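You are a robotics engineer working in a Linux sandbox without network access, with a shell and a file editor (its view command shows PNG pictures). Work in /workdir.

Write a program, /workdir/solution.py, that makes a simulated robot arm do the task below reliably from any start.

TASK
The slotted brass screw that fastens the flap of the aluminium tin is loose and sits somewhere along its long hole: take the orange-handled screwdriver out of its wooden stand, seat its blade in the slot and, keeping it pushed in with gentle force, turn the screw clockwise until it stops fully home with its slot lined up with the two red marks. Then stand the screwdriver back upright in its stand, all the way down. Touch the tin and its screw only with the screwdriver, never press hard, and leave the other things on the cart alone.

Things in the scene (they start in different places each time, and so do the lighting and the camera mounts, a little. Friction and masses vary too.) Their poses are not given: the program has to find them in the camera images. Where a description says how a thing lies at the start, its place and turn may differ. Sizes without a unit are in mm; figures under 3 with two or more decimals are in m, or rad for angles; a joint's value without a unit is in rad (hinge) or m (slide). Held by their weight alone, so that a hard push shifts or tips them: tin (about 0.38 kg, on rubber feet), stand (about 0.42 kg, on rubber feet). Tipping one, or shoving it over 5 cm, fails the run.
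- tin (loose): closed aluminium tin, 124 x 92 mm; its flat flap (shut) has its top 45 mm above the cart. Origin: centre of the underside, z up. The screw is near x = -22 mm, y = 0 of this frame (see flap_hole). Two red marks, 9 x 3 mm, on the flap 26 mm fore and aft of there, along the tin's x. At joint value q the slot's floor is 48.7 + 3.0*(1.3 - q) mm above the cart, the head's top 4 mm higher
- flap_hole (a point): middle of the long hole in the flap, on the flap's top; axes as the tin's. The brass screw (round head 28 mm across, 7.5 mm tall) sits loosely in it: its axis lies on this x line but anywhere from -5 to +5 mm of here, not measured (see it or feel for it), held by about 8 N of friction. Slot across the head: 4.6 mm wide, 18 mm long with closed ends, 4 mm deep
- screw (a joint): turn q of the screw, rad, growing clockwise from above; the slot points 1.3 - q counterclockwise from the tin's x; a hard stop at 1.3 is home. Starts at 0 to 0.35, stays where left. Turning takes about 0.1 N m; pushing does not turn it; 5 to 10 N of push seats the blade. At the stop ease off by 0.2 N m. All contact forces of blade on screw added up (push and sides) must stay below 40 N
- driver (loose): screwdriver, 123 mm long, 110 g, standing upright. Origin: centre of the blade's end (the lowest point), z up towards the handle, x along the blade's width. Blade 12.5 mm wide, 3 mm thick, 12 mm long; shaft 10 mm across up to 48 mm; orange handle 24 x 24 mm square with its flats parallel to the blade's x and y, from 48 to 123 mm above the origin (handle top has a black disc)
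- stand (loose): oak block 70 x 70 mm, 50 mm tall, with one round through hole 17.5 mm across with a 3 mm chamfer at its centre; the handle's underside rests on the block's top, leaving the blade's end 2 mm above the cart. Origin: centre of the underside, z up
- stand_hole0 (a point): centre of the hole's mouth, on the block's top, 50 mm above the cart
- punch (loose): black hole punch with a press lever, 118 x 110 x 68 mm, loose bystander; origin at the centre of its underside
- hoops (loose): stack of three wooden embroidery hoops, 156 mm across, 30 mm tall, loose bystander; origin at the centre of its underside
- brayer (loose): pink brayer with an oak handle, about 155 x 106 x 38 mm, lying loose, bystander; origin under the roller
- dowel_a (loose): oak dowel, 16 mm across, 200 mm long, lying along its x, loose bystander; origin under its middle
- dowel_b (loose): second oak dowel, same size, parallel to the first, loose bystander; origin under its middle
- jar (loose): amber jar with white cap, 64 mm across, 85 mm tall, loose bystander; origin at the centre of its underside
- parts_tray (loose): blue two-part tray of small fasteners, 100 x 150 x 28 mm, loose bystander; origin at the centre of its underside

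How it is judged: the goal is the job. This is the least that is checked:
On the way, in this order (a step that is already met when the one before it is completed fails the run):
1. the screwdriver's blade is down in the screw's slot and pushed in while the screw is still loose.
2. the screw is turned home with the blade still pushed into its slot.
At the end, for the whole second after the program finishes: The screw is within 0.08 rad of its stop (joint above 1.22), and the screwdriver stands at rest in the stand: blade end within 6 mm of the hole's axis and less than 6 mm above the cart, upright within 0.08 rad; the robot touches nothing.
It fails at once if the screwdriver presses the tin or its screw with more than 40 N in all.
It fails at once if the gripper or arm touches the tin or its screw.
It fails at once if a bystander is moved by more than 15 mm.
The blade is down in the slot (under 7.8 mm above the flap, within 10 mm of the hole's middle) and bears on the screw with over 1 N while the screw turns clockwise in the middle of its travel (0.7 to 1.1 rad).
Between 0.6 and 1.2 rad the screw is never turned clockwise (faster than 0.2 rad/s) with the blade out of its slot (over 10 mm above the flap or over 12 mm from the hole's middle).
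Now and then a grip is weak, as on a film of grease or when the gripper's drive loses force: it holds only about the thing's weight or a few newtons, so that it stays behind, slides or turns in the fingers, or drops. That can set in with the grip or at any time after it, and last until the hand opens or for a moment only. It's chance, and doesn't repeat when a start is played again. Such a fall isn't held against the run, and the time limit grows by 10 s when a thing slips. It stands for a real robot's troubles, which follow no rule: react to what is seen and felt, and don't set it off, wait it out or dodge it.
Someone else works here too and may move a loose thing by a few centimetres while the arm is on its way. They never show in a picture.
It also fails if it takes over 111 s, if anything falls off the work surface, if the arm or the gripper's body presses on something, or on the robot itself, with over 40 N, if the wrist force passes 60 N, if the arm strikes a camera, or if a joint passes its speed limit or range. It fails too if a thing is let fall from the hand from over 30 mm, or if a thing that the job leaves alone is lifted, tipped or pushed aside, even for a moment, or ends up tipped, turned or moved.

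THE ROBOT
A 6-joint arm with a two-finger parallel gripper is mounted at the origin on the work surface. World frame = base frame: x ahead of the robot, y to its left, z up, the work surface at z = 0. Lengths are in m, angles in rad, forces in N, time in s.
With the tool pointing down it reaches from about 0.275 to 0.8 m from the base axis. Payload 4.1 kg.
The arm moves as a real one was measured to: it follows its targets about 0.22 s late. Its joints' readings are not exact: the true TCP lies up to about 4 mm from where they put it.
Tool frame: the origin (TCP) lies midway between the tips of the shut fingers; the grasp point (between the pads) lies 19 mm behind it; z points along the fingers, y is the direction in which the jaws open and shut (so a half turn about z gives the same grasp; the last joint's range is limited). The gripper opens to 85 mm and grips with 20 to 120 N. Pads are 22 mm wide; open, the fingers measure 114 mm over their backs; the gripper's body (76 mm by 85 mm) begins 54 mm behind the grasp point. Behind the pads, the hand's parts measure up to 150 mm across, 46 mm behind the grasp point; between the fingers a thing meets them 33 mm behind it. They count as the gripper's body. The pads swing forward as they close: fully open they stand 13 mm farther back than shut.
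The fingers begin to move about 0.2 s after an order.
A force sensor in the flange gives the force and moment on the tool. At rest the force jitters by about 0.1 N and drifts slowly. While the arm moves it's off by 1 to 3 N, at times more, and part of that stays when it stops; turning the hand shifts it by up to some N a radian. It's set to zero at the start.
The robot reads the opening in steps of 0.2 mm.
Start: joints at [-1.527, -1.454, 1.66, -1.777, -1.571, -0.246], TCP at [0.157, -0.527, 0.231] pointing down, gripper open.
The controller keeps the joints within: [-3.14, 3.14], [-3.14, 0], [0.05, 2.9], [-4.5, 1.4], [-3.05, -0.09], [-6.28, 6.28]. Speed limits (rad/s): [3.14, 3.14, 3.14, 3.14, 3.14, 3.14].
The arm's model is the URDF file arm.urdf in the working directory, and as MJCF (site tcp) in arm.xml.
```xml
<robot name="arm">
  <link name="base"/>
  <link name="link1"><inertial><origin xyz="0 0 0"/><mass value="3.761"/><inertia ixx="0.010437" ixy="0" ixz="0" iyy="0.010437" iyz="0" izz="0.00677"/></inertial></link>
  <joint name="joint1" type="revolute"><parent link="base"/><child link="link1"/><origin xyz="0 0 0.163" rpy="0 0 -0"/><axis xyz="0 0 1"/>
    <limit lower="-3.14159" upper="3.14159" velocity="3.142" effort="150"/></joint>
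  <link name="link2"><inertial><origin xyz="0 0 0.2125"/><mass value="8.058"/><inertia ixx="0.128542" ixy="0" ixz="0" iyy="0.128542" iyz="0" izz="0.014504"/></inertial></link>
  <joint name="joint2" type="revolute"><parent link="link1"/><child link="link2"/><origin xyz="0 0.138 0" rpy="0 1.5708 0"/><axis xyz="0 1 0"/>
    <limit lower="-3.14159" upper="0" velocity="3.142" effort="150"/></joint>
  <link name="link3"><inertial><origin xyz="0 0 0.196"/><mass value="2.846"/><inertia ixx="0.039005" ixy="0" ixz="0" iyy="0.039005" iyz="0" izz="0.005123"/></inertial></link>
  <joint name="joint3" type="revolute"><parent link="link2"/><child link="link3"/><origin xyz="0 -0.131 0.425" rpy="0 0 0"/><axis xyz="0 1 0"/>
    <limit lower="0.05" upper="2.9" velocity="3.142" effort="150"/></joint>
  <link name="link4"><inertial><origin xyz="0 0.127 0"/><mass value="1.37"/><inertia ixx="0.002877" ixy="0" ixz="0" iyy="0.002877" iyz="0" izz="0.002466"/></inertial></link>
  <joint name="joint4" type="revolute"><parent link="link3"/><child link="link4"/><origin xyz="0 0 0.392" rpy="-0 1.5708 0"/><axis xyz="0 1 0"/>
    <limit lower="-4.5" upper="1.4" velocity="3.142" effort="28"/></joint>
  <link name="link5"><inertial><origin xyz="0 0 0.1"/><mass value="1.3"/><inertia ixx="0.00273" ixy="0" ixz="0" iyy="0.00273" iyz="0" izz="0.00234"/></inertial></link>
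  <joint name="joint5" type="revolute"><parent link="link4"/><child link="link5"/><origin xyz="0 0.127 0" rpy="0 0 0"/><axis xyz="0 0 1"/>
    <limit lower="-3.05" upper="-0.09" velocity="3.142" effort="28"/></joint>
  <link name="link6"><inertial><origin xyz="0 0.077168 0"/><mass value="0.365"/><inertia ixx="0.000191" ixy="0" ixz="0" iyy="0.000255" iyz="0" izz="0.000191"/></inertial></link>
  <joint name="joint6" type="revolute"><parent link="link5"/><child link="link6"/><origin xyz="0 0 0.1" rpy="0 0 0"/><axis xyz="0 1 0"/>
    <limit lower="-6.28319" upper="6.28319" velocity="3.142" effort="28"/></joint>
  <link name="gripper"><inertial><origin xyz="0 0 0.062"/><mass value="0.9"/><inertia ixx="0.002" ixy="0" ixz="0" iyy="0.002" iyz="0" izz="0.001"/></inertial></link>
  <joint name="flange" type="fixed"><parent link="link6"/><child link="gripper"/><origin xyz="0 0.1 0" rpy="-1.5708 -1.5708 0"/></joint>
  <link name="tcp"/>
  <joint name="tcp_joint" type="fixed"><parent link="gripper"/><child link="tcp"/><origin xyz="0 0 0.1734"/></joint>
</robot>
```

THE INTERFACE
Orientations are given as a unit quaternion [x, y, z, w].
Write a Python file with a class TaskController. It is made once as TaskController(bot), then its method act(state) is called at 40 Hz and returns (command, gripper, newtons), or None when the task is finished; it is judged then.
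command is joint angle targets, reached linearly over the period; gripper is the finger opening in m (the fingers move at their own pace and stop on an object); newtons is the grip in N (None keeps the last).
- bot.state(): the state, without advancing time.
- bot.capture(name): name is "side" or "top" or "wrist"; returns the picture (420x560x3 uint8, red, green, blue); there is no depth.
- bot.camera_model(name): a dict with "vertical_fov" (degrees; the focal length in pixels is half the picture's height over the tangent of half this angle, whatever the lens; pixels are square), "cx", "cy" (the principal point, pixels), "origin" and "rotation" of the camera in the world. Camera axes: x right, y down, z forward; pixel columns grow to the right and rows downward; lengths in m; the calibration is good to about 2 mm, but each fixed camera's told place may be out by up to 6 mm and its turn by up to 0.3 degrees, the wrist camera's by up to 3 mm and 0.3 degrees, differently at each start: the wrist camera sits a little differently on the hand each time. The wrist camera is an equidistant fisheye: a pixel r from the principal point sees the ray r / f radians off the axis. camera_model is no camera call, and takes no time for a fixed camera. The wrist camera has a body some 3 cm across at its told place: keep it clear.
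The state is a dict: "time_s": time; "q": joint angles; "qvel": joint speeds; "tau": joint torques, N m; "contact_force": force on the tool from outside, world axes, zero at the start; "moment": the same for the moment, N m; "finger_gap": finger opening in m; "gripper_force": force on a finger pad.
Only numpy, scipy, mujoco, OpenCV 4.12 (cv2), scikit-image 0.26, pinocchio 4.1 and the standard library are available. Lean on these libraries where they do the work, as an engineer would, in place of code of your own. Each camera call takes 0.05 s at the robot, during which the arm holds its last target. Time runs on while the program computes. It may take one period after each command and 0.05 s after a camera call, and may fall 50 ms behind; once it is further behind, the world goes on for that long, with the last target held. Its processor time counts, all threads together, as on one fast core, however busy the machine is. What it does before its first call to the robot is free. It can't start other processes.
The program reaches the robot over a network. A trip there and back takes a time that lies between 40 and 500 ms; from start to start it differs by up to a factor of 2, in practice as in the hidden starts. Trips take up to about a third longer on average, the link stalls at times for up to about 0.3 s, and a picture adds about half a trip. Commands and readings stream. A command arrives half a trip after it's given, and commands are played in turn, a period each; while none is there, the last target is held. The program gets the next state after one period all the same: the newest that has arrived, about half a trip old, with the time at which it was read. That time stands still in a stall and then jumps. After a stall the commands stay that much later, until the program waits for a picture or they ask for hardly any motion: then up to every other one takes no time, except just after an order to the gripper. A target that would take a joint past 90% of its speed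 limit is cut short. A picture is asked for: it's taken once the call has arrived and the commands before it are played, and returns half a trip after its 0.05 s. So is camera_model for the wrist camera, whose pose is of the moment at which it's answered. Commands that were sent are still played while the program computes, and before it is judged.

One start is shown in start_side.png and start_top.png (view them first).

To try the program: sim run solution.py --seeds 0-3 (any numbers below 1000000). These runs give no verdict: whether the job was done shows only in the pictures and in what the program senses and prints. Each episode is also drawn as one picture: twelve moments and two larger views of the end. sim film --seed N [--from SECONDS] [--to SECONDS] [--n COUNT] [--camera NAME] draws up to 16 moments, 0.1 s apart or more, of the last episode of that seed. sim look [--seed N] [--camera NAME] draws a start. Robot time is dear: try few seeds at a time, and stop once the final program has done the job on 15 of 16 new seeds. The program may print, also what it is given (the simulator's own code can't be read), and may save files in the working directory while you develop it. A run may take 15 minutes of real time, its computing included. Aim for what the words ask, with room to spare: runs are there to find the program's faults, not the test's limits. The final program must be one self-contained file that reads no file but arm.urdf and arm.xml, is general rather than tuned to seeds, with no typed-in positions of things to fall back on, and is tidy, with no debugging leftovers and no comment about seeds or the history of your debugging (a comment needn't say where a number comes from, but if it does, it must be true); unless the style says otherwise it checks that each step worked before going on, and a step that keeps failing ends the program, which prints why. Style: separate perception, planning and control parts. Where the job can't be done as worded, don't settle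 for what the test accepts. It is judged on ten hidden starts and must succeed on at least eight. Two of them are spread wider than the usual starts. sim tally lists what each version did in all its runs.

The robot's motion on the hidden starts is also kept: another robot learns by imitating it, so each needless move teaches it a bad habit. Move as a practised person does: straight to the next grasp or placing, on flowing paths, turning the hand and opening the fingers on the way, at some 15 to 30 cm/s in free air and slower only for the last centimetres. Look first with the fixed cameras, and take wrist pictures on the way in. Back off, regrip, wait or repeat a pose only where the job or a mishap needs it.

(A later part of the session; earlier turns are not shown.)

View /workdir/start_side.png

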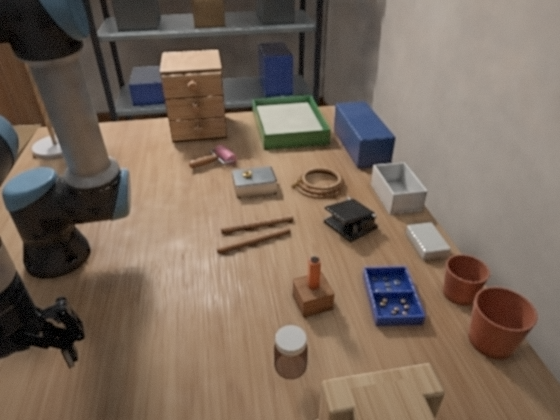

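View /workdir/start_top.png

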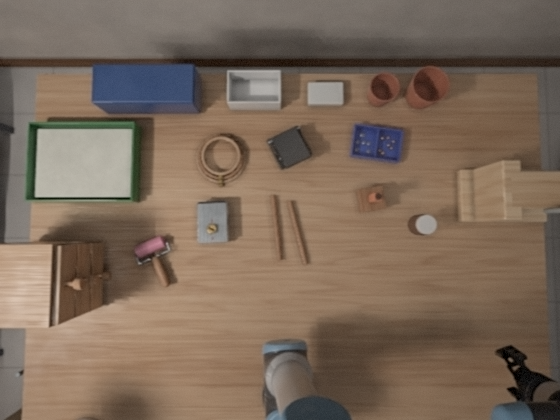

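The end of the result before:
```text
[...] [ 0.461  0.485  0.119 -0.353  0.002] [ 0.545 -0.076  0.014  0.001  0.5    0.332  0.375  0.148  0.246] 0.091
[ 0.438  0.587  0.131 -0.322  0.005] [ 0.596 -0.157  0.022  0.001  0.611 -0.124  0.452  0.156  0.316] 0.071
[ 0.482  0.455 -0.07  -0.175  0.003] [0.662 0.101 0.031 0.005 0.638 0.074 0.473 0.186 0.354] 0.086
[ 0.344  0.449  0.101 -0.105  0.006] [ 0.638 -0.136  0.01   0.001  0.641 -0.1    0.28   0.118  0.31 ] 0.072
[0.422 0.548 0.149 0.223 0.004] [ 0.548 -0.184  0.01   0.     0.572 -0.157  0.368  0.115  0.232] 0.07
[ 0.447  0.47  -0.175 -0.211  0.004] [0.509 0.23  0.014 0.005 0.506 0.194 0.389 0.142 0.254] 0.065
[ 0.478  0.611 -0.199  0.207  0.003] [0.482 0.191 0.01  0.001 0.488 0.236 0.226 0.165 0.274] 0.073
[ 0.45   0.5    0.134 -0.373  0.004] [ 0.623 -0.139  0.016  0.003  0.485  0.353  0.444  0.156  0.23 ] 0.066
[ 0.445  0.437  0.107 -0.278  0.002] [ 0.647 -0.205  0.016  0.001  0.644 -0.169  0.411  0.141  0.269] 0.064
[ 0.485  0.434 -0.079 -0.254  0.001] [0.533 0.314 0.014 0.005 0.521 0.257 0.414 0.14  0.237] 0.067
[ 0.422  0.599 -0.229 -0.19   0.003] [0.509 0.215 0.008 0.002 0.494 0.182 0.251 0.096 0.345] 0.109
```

```bash
cd /workdir; cat > dev/probe1_body.py <<'E'
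import pickle,time
class TaskController:
    def __init__(s,bot):
        s.bot=bot; s.arm=Arm(); s.log=[]; s.pics=[]; s.g=s.run(); s.grip=0.085; s.N=60
    def act(s,st):
        s.st=st
        try: next(s.g)
        except StopIteration:
            pickle.dump(dict(log=s.log,pics=s.pics),open(f'data/p1_{time.time():.3f}.pkl','wb')); return None
        s.log.append(dict(st,cmd=s.q.copy(),p=s.p.copy(),yaw=s.yaw))
        return s.q,s.grip,s.N
    def move(s,p,yaw,v=0.2):
        p0,y0=s.p.copy(),s.yaw; p=np.array(p)
        n=int(40*max(0.5,1.5*np.linalg.norm(p-p0)/v,abs(yaw-y0)))
        for i in range(1,n+1):
            u=i/n;u=u*u*(3-2*u); s.p=p0+u*(p-p0); s.yaw=y0+u*(yaw-y0); s.q=s.arm.ik(s.p,down(s.yaw),s.q); yield
    def wait(s,t):
        for i in range(int(t*40)): yield
    def pic(s,tag):
        yield from s.wait(0.4)
        s.pics.append((tag,s.bot.capture('wrist'),s.bot.camera_model('wrist'),s.bot.state()))
    def run(s):
        b=s.bot
        top=View(b.capture('top'),b.camera_model('top')); side=View(b.capture('side'),b.camera_model('side'))
        _,sc,ty,_=find_tin(top); dr=find_driver(top,side)[0]; print(sc,ty,dr)
        s.q=s.st['q'].copy(); s.p,R=s.arm.fk(s.q); s.yaw=np.arctan2(R[1,0],R[0,0])
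        yield from s.move([*dr,0.22],0,0.3); yield from s.pic('d22')
        yield from s.move([*dr,0.16],0); yield from s.pic('d16')
        yield from s.move([*dr,0.16],0.8); yield from s.pic('d16b')
        yield from s.move([*sc,0.16],ty+1.1); yield from s.pic('t16')
        yield from s.move([*sc,0.14],ty+1.1-np.pi/2); yield from s.pic('t14')
E
cat dev/base.py dev/probe1_body.py > dev/probe1.py; sim run dev/probe1.py --seeds 0-3; python3 -c "
import cv2,numpy as np,pickle,glob
ds=[pickle.load(open(f,'rb')) for f in sorted(glob.glob('data/p1*'))]
cv2.imwrite('data/m2.png',np.vstack([np.hstack([p[1][100:360,120:380] for p in d['pics']]) for d in ds])[...,::-1].repeat(3,0).repeat(3,1)[::2,::2])
"
```

View /workdir/data/m2.png

```text
seed 0: ran (15.52 s)
  peaks (forces smoothed over 0.04 s; joint_speed as a share of its limit): {'wrist_N': 0.73, 'joint_speed': 0.47}
  printed:
    [0.44  0.149] -0.39479112789303594 [ 0.641 -0.058]
seed 1: ran (16.29 s)
  peaks (forces smoothed over 0.04 s; joint_speed as a share of its limit): {'wrist_N': 0.76, 'joint_speed': 0.47}
  printed:
    [ 0.425 -0.103] 0.3487710051766805 [0.608 0.269]
seed 2: ran (13.47 s)
  peaks (forces smoothed over 0.04 s; joint_speed as a share of its limit): {'wrist_N': 0.74, 'joint_speed': 0.47}; upsets: ['tin was moved 19 mm at 8.4 s']
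  printed:
    [0.587 0.131] -0.3217506060462504 [ 0.596 -0.157]
seed 3: ran (14.93 s)
  peaks (forces smoothed over 0.04 s; joint_speed as a share of its limit): {'wrist_N': 0.69, 'joint_speed': 0.47}; upsets: ['tin was moved 25 mm at 2.5 s']
  printed:
    [ 0.491 -0.211] 0.06241881176700571 [0.545 0.098]
seed 0 drawn, picture: /workdir/pics/film_18_0.png
seed 1 drawn, picture: /workdir/pics/film_18_1.png
seed 2 drawn, picture: /workdir/pics/film_18_2.png
seed 3 drawn, picture: /workdir/pics/film_18_3.png
4 run
```

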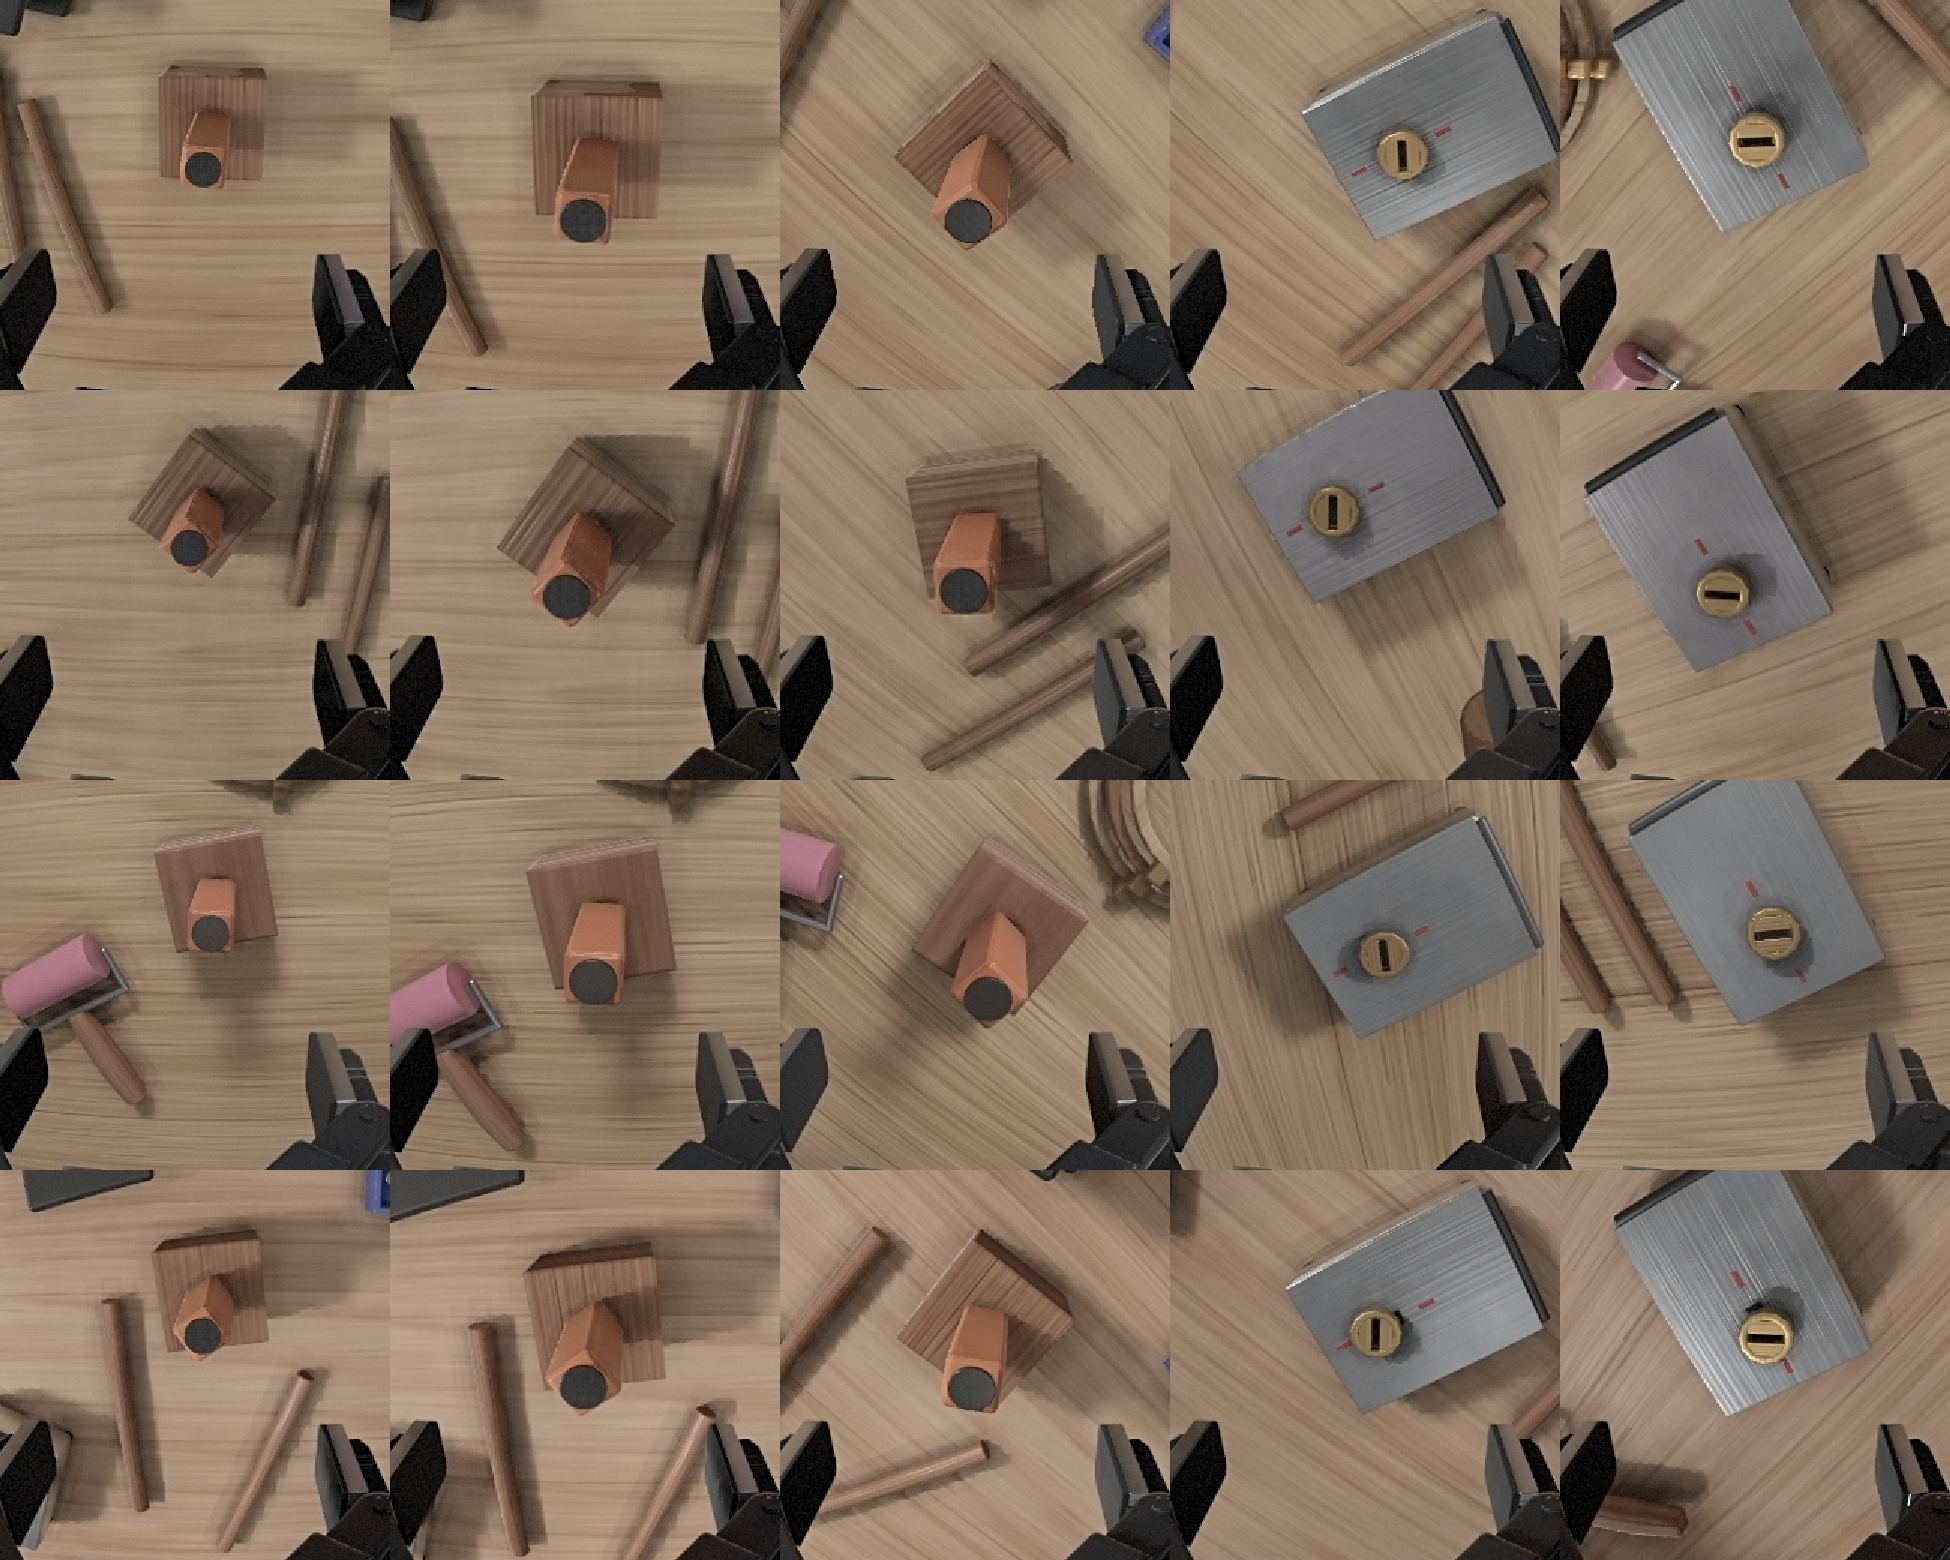

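```bash
cd /workdir; cat > dev/wrist.py <<'E'
def patch(centre,z,half,step):
    a=np.arange(-half,half+step/2,step); return grid(centre[0]+a,centre[1]+a,z)
def disc_kernel(r_in,r_gap,r_out):
    n=int(np.ceil(r_out)); d=np.hypot(*np.mgrid[-n:n+1,-n:n+1])
    a=(d<=r_in).astype(np.float32); b=((d>=r_gap)&(d<=r_out)).astype(np.float32)
    return a/a.sum(),b/b.sum()
def find_handle(v,near):
    P=patch(near,0.125,0.07,0.001); rg,rb,l=chroma(v.sample(P))
    a,b=disc_kernel(9,11,13)
    sc=cv2.filter2D(rg,-1,b)-cv2.filter2D(np.abs(rg),-1,a)
    j,i=np.unravel_index(sc.argmax(),sc.shape); c=P[j,i]; s0=sc.max()
    P=patch(c,0.125,0.014,0.00025); im=v.sample(P).astype(np.float32); o=im[...,0]-im[...,2]; red=im[...,0]
    d=np.linalg.norm(P-c,axis=-1)
    lo=np.median(red[d<0.008]); hi=np.median(red[(d>0.011)&(d<0.013)])
    m=(red<(lo+hi)/2).astype(np.uint8)
    cs=cv2.findContours(m,cv2.RETR_EXTERNAL,cv2.CHAIN_APPROX_NONE)[0]
    cnt=max(cs,key=cv2.contourArea); (u,w),ax,_=cv2.fitEllipse(cnt)
    c=P[0,0]+np.array([u,w,0])*0.00025
    rg=cv2.GaussianBlur(chroma(v.img)[0],(0,0),0.7)
    yaws=np.radians(np.arange(0,90,2.)); sc=[]
    for y in yaws:
        s=[]
        for h in (0.0108,0.0132):
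            k=h-0.0025
            sq=np.array([[sx*a,sy*b,z] for sx in(-1,1) for sy in(-1,1) for a,b in((h,k),(k,h)) for z in(-0.075,-0.002)])
            hull=cv2.convexHull(v.project(c+sq@rot_z(y).T).astype(np.float32))[:,0]
            hull=np.vstack([hull,hull[:1]]); L=np.r_[0,np.cumsum(np.linalg.norm(np.diff(hull,axis=0),axis=1))]
            t=np.linspace(0,L[-1],200); uv=np.stack([np.interp(t,L,hull[:,0]),np.interp(t,L,hull[:,1])],-1).astype(np.float32)
            s.append(cv2.remap(rg,uv[None],None,cv2.INTER_LINEAR).mean())
        sc.append(s[0]-s[1])
    return c,yaws[np.argmax(sc)],s0,np.array(ax)*0.25,max(sc),min(sc)
def find_slot(v,near):
    z=0.056
    P=patch(near,z,0.07,0.001); rg,rb,l=chroma(v.sample(P))
    a,b=disc_kernel(13,17,22)
    sc=cv2.filter2D(rb,-1,a)-cv2.filter2D(np.abs(rb),-1,b)
    j,i=np.unravel_index(sc.argmax(),sc.shape); c=P[j,i]
    return c,sc.max()
E
cat > dev/t1.py <<'E'
import sys,pickle,glob,time
exec(open('dev/base.py').read()+open('dev/wrist.py').read())
np.set_printoptions(precision=4,suppress=True,linewidth=150)
arm=Arm(); out=[]
for f in sorted(glob.glob('data/p1*')):
    d=pickle.load(open(f,'rb')); row=[]
    for tag,img,m,st in d['pics']:
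        v=View(img,m,True); p,R=arm.fk(st['q']); t=time.time()
        r=(find_handle if tag[0]=='d' else find_slot)(v,p); print(tag,np.hstack(r),round(time.time()-t,3))
        row.append(v.sample(patch(r[0],r[0][2],0.035,0.0002)))
    out.append(np.hstack(row))
cv2.imwrite('data/m2.png',np.vstack(out)[...,::-1])
import matplotlib
E
python3 dev/t1.py
```

View /workdir/data/m2.png

```text
d22 [ 0.5899 -0.1591  0.125   1.2217  0.2143 18.8689 19.7349  0.0456  0.0265] 0.037
d16 [ 0.5896 -0.1588  0.125   1.2566  0.2337 19.0327 19.9676  0.0722  0.0318] 0.026
d16b [ 0.5914 -0.162   0.125   0.1396  0.239  20.0923 20.6509  0.0624  0.0306] 0.026
t16 [0.599  0.118  0.056  0.4759] 0.006
t14 [0.596  0.121  0.056  0.5048] 0.006
d22 [ 0.5452  0.1021  0.125   0.9425  0.2384 19.5679 21.2809  0.0549  0.0333] 0.026
d16 [ 0.5463  0.1006  0.125   0.6632  0.2633 19.1796 27.0006  0.0476  0.0362] 0.024
d16b [ 0.5472  0.0991  0.125   1.4312  0.2621 19.0017 27.9618  0.0372  0.0256] 0.026
t16 [ 0.481  -0.188   0.056   0.4693] 0.006
t14 [ 0.48   -0.187   0.056   0.4786] 0.007
d22 [ 0.6098  0.2597  0.125   0.1047  0.1977 23.8769 28.2114  0.015  -0.0036] 0.026
d16 [ 0.6093  0.2625  0.125   1.3265  0.2266 19.193  21.4229  0.0551  0.0345] 0.026
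d16b [ 0.609   0.2592  0.125   1.3614  0.2264 21.0405 21.6389  0.0572  0.0205] 0.026
t16 [ 0.43   -0.116   0.056   0.4308] 0.006
t14 [ 0.43   -0.112   0.056   0.4218] 0.006
d22 [ 0.6368 -0.06    0.125   0.9076  0.2372 19.226  19.8117  0.0442  0.0215] 0.025
d16 [ 0.6367 -0.0605  0.125   0.7679  0.244  19.299  21.5508  0.0703  0.0301] 0.026
d16b [ 0.639  -0.0639  0.125   0.5585  0.2477 21.1035 22.671   0.0602  0.0361] 0.027
t16 [0.438  0.143  0.056  0.4574] 0.007
t14 [0.437  0.146  0.056  0.4752] 0.007
Traceback (most recent call last):
  File "/workdir/dev/t1.py", line 13, in <module>
    import matplotlib
ModuleNotFoundError: No module named 'matplotlib'
```

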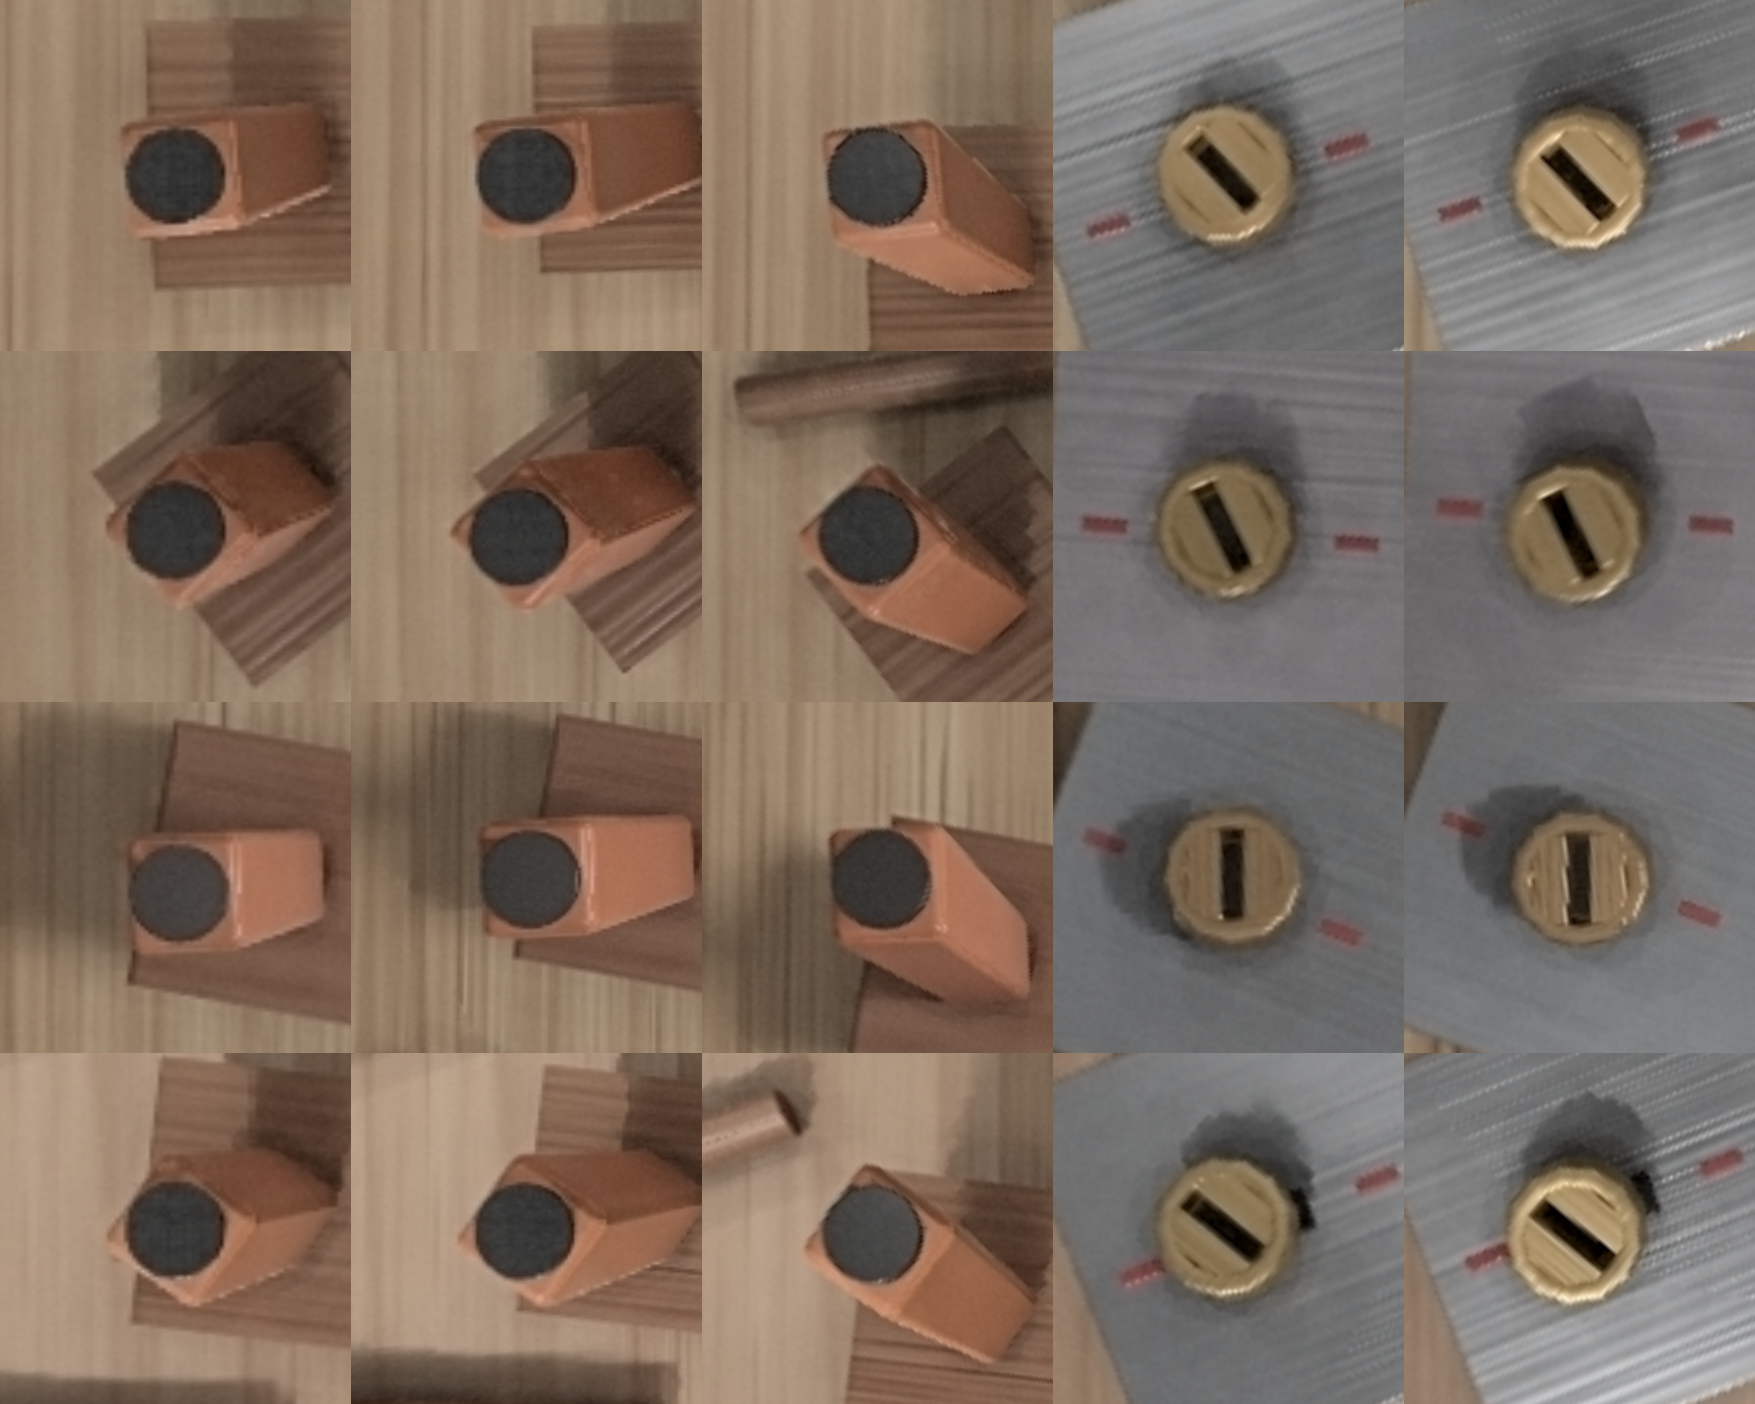

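```bash
cd /workdir; cat >> dev/wrist.py <<'E'
def edge_contrast(v,img,A,B,slack=(0.,),n=12):
    """A,B (...,3)"""
    t=np.linspace(0.12,0.88,n)[:,None]
    uv=v.project(A[...,None,:]*(1-t)+B[...,None,:]*t)
    d=uv[...,-1,:]-uv[...,0,:]; L=np.linalg.norm(d,axis=-1); nrm=(d/L[...,None])[...,None,::-1]*[1,-1]
    def at(o): return cv2.remap(img,(uv+o*nrm).reshape(-1,n,2).astype(np.float32),None,cv2.INTER_LINEAR,borderMode=cv2.BORDER_REPLICATE).mean(1).reshape(*L.shape,-1)
    return np.max([np.linalg.norm(at(o+0.8)-at(o-0.8),axis=-1) for o in slack],0),L
def find_handle(v,near):
    P=patch(near,0.126,0.07,0.001); rg,rb,l=chroma(v.sample(P))
    a,b=disc_kernel(9,11,13)
    sc=cv2.filter2D(rg,-1,b)-cv2.filter2D(np.abs(rg),-1,a)
    j,i=np.unravel_index(sc.argmax(),sc.shape); c=P[j,i]; s0=sc.max()
    P=patch(c,0.126,0.016,0.00025); red=np.log(v.sample(P)[...,0].astype(np.float32)+8)
    a,b=disc_kernel(38,40,44); a=disc_kernel(0,32,37)[1]
    sc=cv2.filter2D(red,-1,b)-cv2.filter2D(red,-1,a); sc=sc[48:-48,48:-48]
    j,i=np.unravel_index(sc.argmax(),sc.shape); c=P[j+48,i+48]
    img=np.log(v.img.astype(np.float32)+8)
    yaws=np.radians(np.arange(0,90,1.5))
    ang=yaws[:,None]+np.arange(4)*np.pi/2
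    N=np.stack([np.cos(ang),np.sin(ang),0*ang],-1); T=np.roll(N,-1,1)
    Z=lambda z:np.array([c[0],c[1],z])
    facing=(N@(v.o-c))>0.012
    h=0.0117
    top,L=edge_contrast(v,img,Z(0.122)+h*(N-T),Z(0.122)+h*(N+T),(-1,-.5,0,.5,1))
    bot,L=edge_contrast(v,img,Z(0.051)+h*(N-T),Z(0.051)+h*(N+T),(-1.5,-1,-.5,0,.5,1,1.5))
    ver,L=edge_contrast(v,img,Z(0.051)+0.0112*(N+T),Z(0.122)+0.0112*(N+T),(-1,-.5,0,.5,1))
    sil=facing^np.roll(facing,-1,1)
    sc=(np.sqrt(top)).sum(1)+(np.sqrt(bot)*facing).sum(1)/facing.sum(1)*2+(np.sqrt(ver)*sil).sum(1)
    k=np.argmax(sc); far=np.abs((yaws-yaws[k]+np.pi/4)%(np.pi/2)-np.pi/4)>0.2
    return c,np.degrees(yaws[k]),s0,sc.max(),sc[far].max(),sc.min()
E
sed -i '/matplotlib/d' dev/t1.py; python3 dev/t1.py | grep ^d
python3 - <<'E'
import pickle,glob,numpy as np
exec(open('/workdir/dev/base.py').read())
import os; os.chdir('/workdir')
np.set_printoptions(precision=3,suppress=True,linewidth=170)
d=pickle.load(open(sorted(glob.glob('data/p1*'))[0],'rb')); arm=Arm()
for k,l in list(enumerate(d['log']))[120:240:3]:
    p,R=arm.fk(l['q']); print(k,round(l['time_s'],3),l['p']*1e3,(p-l['p'])*1e3,l['contact_force'],l['moment'])
E
```

```text
d22 [ 0.5902 -0.159   0.126  87.      0.215   5.3339  4.537   3.1911] 0.027
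d16 [ 0.59   -0.1587  0.126  87.      0.2324  5.3143  4.4541  3.0382] 0.021
d16b [ 0.5918 -0.1615  0.126  84.      0.2396  5.8269  4.2794  2.6014] 0.021
d22 [ 0.5455  0.103   0.126  51.      0.2397  5.1072  4.9296  3.0959] 0.021
d16 [ 0.5452  0.1025  0.126  49.5     0.2588  4.7155  4.1816  3.094 ] 0.021
d16b [ 0.546   0.1012  0.126  48.      0.2605  5.5993  4.6456  2.6539] 0.021
d22 [ 0.611   0.263   0.126  87.      0.1979  5.9871  4.7235  3.0766] 0.022
d16 [ 0.6105  0.2628  0.126  87.      0.2261  6.1535  4.6741  2.5676] 0.02
d16b [ 0.6103  0.26    0.126  87.      0.2242  5.5546  4.465   2.4139] 0.021
d22 [ 0.6372 -0.0598  0.126  31.5     0.2392  4.4952  4.0529  2.8542] 0.022
d16 [ 0.6368 -0.06    0.126  34.5     0.2447  4.6673  4.1923  2.4432] 0.02
d16b [ 0.6385 -0.0625  0.126  36.      0.2498  5.4527  4.0562  2.7665] 0.023
120 3.4 [ 596. -157.  220.] [-8.165 -7.137  0.246] [-0.087  1.528 -0.024] [ 0.026 -0.055 -0.009]
123 3.475 [ 596. -157.  220.] [-4.633 -4.046  0.154] [-0.562  1.434  0.169] [ 0.038 -0.053 -0.021]
126 3.542 [ 596. -157.  220.] [-2.685 -2.327  0.051] [0.016 1.354 0.134] [ 0.002 -0.052 -0.01 ]
129 3.625 [ 596. -157.  220.] [-1.307 -1.132  0.016] [-0.28   0.889  0.173] [ 0.001 -0.035 -0.026]
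132 4.05 [ 596.    -157.     216.355] [-0.027 -0.024  3.648] [-0.607  1.102  0.388] [-0.018 -0.019 -0.012]
135 4.133 [ 596.   -157.    207.04] [-0.013 -0.015 12.958] [-0.636  1.288  0.392] [-0.016 -0.021 -0.006]
138 4.208 [ 596.    -157.     194.485] [-0.009 -0.012 25.507] [-0.633  1.29   0.459] [-0.013 -0.017 -0.015]
141 4.292 [ 596.   -157.    181.12] [ 0.051 -0.032 38.307] [-0.313  1.434  0.654] [-0.021 -0.022 -0.006]
144 4.358 [ 596.    -157.     169.375] [ 0.081 -0.039 47.83 ] [-0.441  1.315  0.986] [-0.02  -0.02  -0.015]
147 4.442 [ 596.   -157.    161.68] [ 0.215 -0.1   49.427] [-0.195  1.703  1.176] [-0.039 -0.012 -0.   ]
150 4.517 [ 596. -157.  160.] [ 0.289 -0.139 42.316] [-0.921  1.65   1.808] [-0.034 -0.017 -0.011]
153 4.592 [ 596. -157.  160.] [ 0.321 -0.155 31.653] [-0.265  1.562  0.451] [-0.024 -0.012  0.003]
156 4.667 [ 596. -157.  160.] [ 0.269 -0.136 20.908] [-0.01   1.681  0.547] [-0.027 -0.021 -0.005]
159 4.742 [ 596. -157.  160.] [ 0.125 -0.074 12.142] [ 0.027  1.459 -0.181] [-0.032 -0.019 -0.004]
162 4.817 [ 596. -157.  160.] [ 0.031 -0.025  6.567] [ 0.161  1.965 -0.125] [-0.019 -0.011  0.002]
165 4.892 [ 596. -157.  160.] [ 0.035 -0.023  3.493] [-0.024  1.109  0.208] [-0.033 -0.018 -0.002]
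168 5.333 [ 596. -157.  160.] [-0.002  0.     0.064] [-0.256  1.475  0.4  ] [-0.023 -0.011 -0.004]
171 5.417 [ 596. -157.  160.] [0.001 0.002 0.031] [-0.481  1.588  0.523] [-0.018 -0.018 -0.015]
174 5.483 [ 596. -157.  160.] [-0.001  0.003  0.012] [-0.349  1.83   0.479] [-0.032 -0.021 -0.016]
177 5.567 [ 596. -157.  160.] [-0.001 -0.001  0.009] [-0.354  1.652  0.567] [-0.025 -0.015 -0.014]
180 5.642 [ 596. -157.  160.] [-0.001  0.003  0.004] [-0.24   1.904  0.604] [-0.022 -0.02  -0.017]
183 5.717 [ 596. -157.  160.] [ 0.001 -0.001 -0.002] [-0.054  1.23   0.746] [-0.025 -0.007 -0.015]
186 5.792 [ 596. -157.  160.] [0.002 0.002 0.006] [-0.355  1.998  0.231] [-0.024 -0.015 -0.   ]
189 5.867 [ 596. -157.  160.] [ 0.002  0.002 -0.002] [-0.728  0.717  0.495] [-0.02  -0.019 -0.008]
192 5.933 [ 596. -157.  160.] [ 0.001 -0.001 -0.002] [-0.966  0.922  0.027] [-0.031 -0.031 -0.001]
195 6.017 [ 596. -157.  160.] [ 0.001 -0.001 -0.002] [-0.86   1.913  0.174] [-0.021 -0.018 -0.   ]
198 6.092 [ 596. -157.  160.] [ 0.001 -0.001 -0.002] [-1.317  1.835  0.462] [-0.023 -0.024  0.005]
201 6.167 [ 596. -157.  160.] [ 0.001 -0.006 -0.002] [-1.021  1.822  0.651] [-0.021 -0.027  0.003]
204 6.242 [ 596. -157.  160.] [ 0.001 -0.001 -0.002] [-1.125  1.558  0.273] [-0.016 -0.018  0.01 ]
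207 6.317 [ 596. -157.  160.] [ 0.003  0.002 -0.002] [-1.039  1.69   0.442] [-0.02  -0.024 -0.001]
210 6.392 [ 596. -157.  160.] [ 0.001 -0.001 -0.002] [-1.357  2.032 -0.015] [-0.017 -0.021  0.004]
213 6.467 [ 596. -157.  160.] [ 0.001 -0.001 -0.002] [-1.563  2.097  0.493] [-0.025 -0.027  0.007]
216 6.908 [ 595.968 -155.973  160.   ] [ 0.035 -1.025 -0.002] [-1.347  1.948  0.381] [-0.024 -0.025  0.001]
219 6.983 [ 595.875 -152.99   160.   ] [ 0.126 -4.011 -0.002] [-1.312  1.944  0.442] [-0.026 -0.028  0.006]
222 7.058 [ 595.725 -148.198  160.   ] [ 0.276 -8.803  0.006] [-1.208  1.955  0.466] [-0.016 -0.035  0.01 ]
225 7.133 [ 595.523 -141.743  160.   ] [  0.473 -15.121  -0.008] [-1.332  1.705  0.458] [-0.035 -0.021 -0.001]
228 7.2 [ 595.274 -133.772  160.   ] [  0.697 -22.454  -0.01 ] [-1.54   1.486  0.523] [-0.058 -0.034 -0.002]
231 7.283 [ 594.982 -124.432  160.   ] [  0.922 -29.737  -0.019] [-1.714  1.11   0.591] [-0.064 -0.032  0.001]
234 7.358 [ 594.652 -113.869  160.   ] [  1.164 -36.926  -0.022] [-1.421  1.65   0.181] [-0.072 -0.03   0.002]
237 7.433 [ 594.288 -102.23   160.   ] [  1.393 -43.657  -0.024] [-1.252  0.749  0.314] [-0.055 -0.032 -0.008]
```

```bash
cd /workdir; python3 - <<'E'
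s=open('dev/probe1_body.py').read().replace('p1_','p2_')
s=s[:s.index("        yield from s.move([*dr,0.22]")]+'''        yield from s.move([*dr,0.17],0,0.3); yield from s.pic('d')
        c,y,*_=find_handle(View(*s.pics[-1][1:3],True),dr); y=(np.radians(y)+np.pi/4)%(np.pi/2)-np.pi/4; print(c,y)
        s.grip=0.055
        yield from s.move([*c[:2],0.135],y); yield from s.move([*c[:2],0.082],y,0.1); yield from s.wait(0.2)
        s.grip=0; yield from s.wait(1.2); yield from s.pic('g'); print(s.st)
        yield from s.move([*c[:2],0.175],y); yield from s.pic('l')
        yield from s.move([*sc,0.175],ty+1.1); yield from s.pic('t')
        h,_=find_slot(View(*s.pics[-1][1:3],True),sc)
        yield from s.move([*h[:2],0.15],s.yaw); yield from s.pic('t2')
        yield from s.move([*h[:2],0.143],s.yaw); yield from s.wait(0.6)
        f0=s.st['contact_force'][2]
        while s.st['contact_force'][2]-f0<2 and s.p[2]>0.125:
            s.p[2]-=0.002/40; s.q=s.arm.ik(s.p,down(s.yaw),s.q); yield
        yield from s.wait(1); yield from s.pic('c')
        yield from s.move([*h[:2],0.175],s.yaw); yield from s.move([*c[:2],0.175],y); yield from s.pic('b')
'''
open('dev/probe2_body.py','w').write(s)
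E
cat dev/base.py dev/wrist.py dev/probe2_body.py > dev/probe2.py; sim run dev/probe2.py --seeds 4-7; python3 -c "
import cv2,numpy as np,pickle,glob
ds=[pickle.load(open(f,'rb')) for f in sorted(glob.glob('data/p2*'))]
cv2.imwrite('data/m2.png',np.vstack([np.hstack([p[1][120:400,150:340] for p in d['pics'][1:6]]) for d in ds])[...,::-1].repeat(7,0).repeat(7,1)[::4,::4])
"
```

View /workdir/data/m2.png

```text
seed 4: ran (25.85 s, 0.05 s of it while the program computed)
  peaks (forces smoothed over 0.04 s; joint_speed as a share of its limit): {'wrist_N': 8.11, 'joint_speed': 0.21}
  printed:
    [0.485 0.119] -0.35299028458120685 [ 0.545 -0.076]
    [ 0.55225 -0.0765   0.126  ] 0.18325957145940464
    {'time_s': 7.425, 'q': array([-0.380388, -1.29786 ,  1.883808, -2.157048, -1.570872, -0.563628]), 'qvel': array([ 1.32992171e-03, -9.20794706e-04, -2.97985232e-04, -1.51059930e-04,
            1.77913159e-03, -8.36883418e-05]), 'tau': array([ 7.04798662e-02, -3.08280720e+01, -1.91025122e+01, -2.43520453e+00,
            9.57616866e-02, -4.45828786e-03]), 'contact_force': array([ 3.50663623, -1.17634966,  2.09770913]), 'moment': array([-0.08484662, -0.01160665,  0.04064107]), 'gripper_force': 58.59807372093201, 'finger_gap': 0.02343}
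seed 5: ran (26.63 s)
  peaks (forces smoothed over 0.04 s; joint_speed as a share of its limit): {'wrist_N': 8.37, 'joint_speed': 0.4}
  printed:
    [ 0.455 -0.07 ] -0.1746722085244442 [0.662 0.101]
    [0.665  0.1015 0.126 ] -0.418879020478639
    {'time_s': 8.4833, 'q': array([-0.049068, -1.055208,  1.524324, -2.040132, -1.570848,  0.369816]), 'qvel': array([ 7.19855702e-04, -2.83459762e-04,  1.91786196e-03, -8.88237512e-04,
            9.63377906e-04,  9.95034814e-05]), 'tau': array([-3.06285974e-02, -4.19378519e+01, -2.04235112e+01, -2.55969752e+00,
            6.94264647e-02, -7.78185067e-03]), 'contact_force': array([-2.20737102, -1.72560884,  1.97856951]), 'moment': array([-0.1322324 ,  0.30187299,  0.06451354]), 'gripper_force': 58.718335032463074, 'finger_gap': 0.02343}
seed 6: ran (29.74 s, 0.12 s of it while the program computed)
  peaks (forces smoothed over 0.04 s; joint_speed as a share of its limit): {'wrist_N': 12.18, 'joint_speed': 0.41}
  printed:
    [0.449 0.101] -0.10487701478202917 [ 0.638 -0.136]
    [ 0.641   -0.13475  0.126  ] -0.5497787143782138
    {'time_s': 7.9083, 'q': array([-0.413256, -1.0929  ,  1.583976, -2.062152, -1.570884,  0.136548]), 'qvel': array([ 0.00189385,  0.00168772,  0.00195302,  0.00185623, -0.00139316,
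           -0.00100274]), 'tau': array([ 1.03842326e-01, -4.02238318e+01, -2.01190621e+01, -2.49780982e+00,
            1.27010447e-01, -3.00605803e-03]), 'contact_force': array([-3.14357772,  0.11345684,  2.24465036]), 'moment': array([-0.03850417,  0.28485948, -0.04590746]), 'gripper_force': 58.660157918930054, 'finger_gap': 0.02343}
seed 7: ran (28.21 s)
  peaks (forces smoothed over 0.04 s; joint_speed as a share of its limit): {'wrist_N': 8.15, 'joint_speed': 0.32}
  printed:
    [ 0.47  -0.175] -0.21109333327625868 [0.509 0.23 ]
    [0.511  0.2355 0.126 ] -0.36651914291880927
    {'time_s': 8.8333, 'q': array([ 0.191352, -1.287048,  1.869012, -2.153172, -1.570884,  0.557904]), 'qvel': array([-2.81459229e-03, -1.23198620e-03, -6.17606866e-05,  1.54820706e-03,
            5.89601109e-05,  1.03989583e-03]), 'tau': array([ 1.43281960e-01, -3.09720268e+01, -1.89269933e+01, -2.42565802e+00,
            1.17300198e-01,  3.65211498e-03]), 'contact_force': array([-2.1238018 ,  0.83151436,  3.0098637 ]), 'moment': array([-0.10644472,  0.15464313,  0.01849152]), 'gripper_force': 58.997933864593506, 'finger_gap': 0.02343}
seed 4 drawn, picture: /workdir/pics/film_22_4.png
seed 5 drawn, picture: /workdir/pics/film_22_5.png
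seed 6 drawn, picture: /workdir/pics/film_22_6.png
seed 7 drawn, picture: /workdir/pics/film_22_7.png
4 run
```

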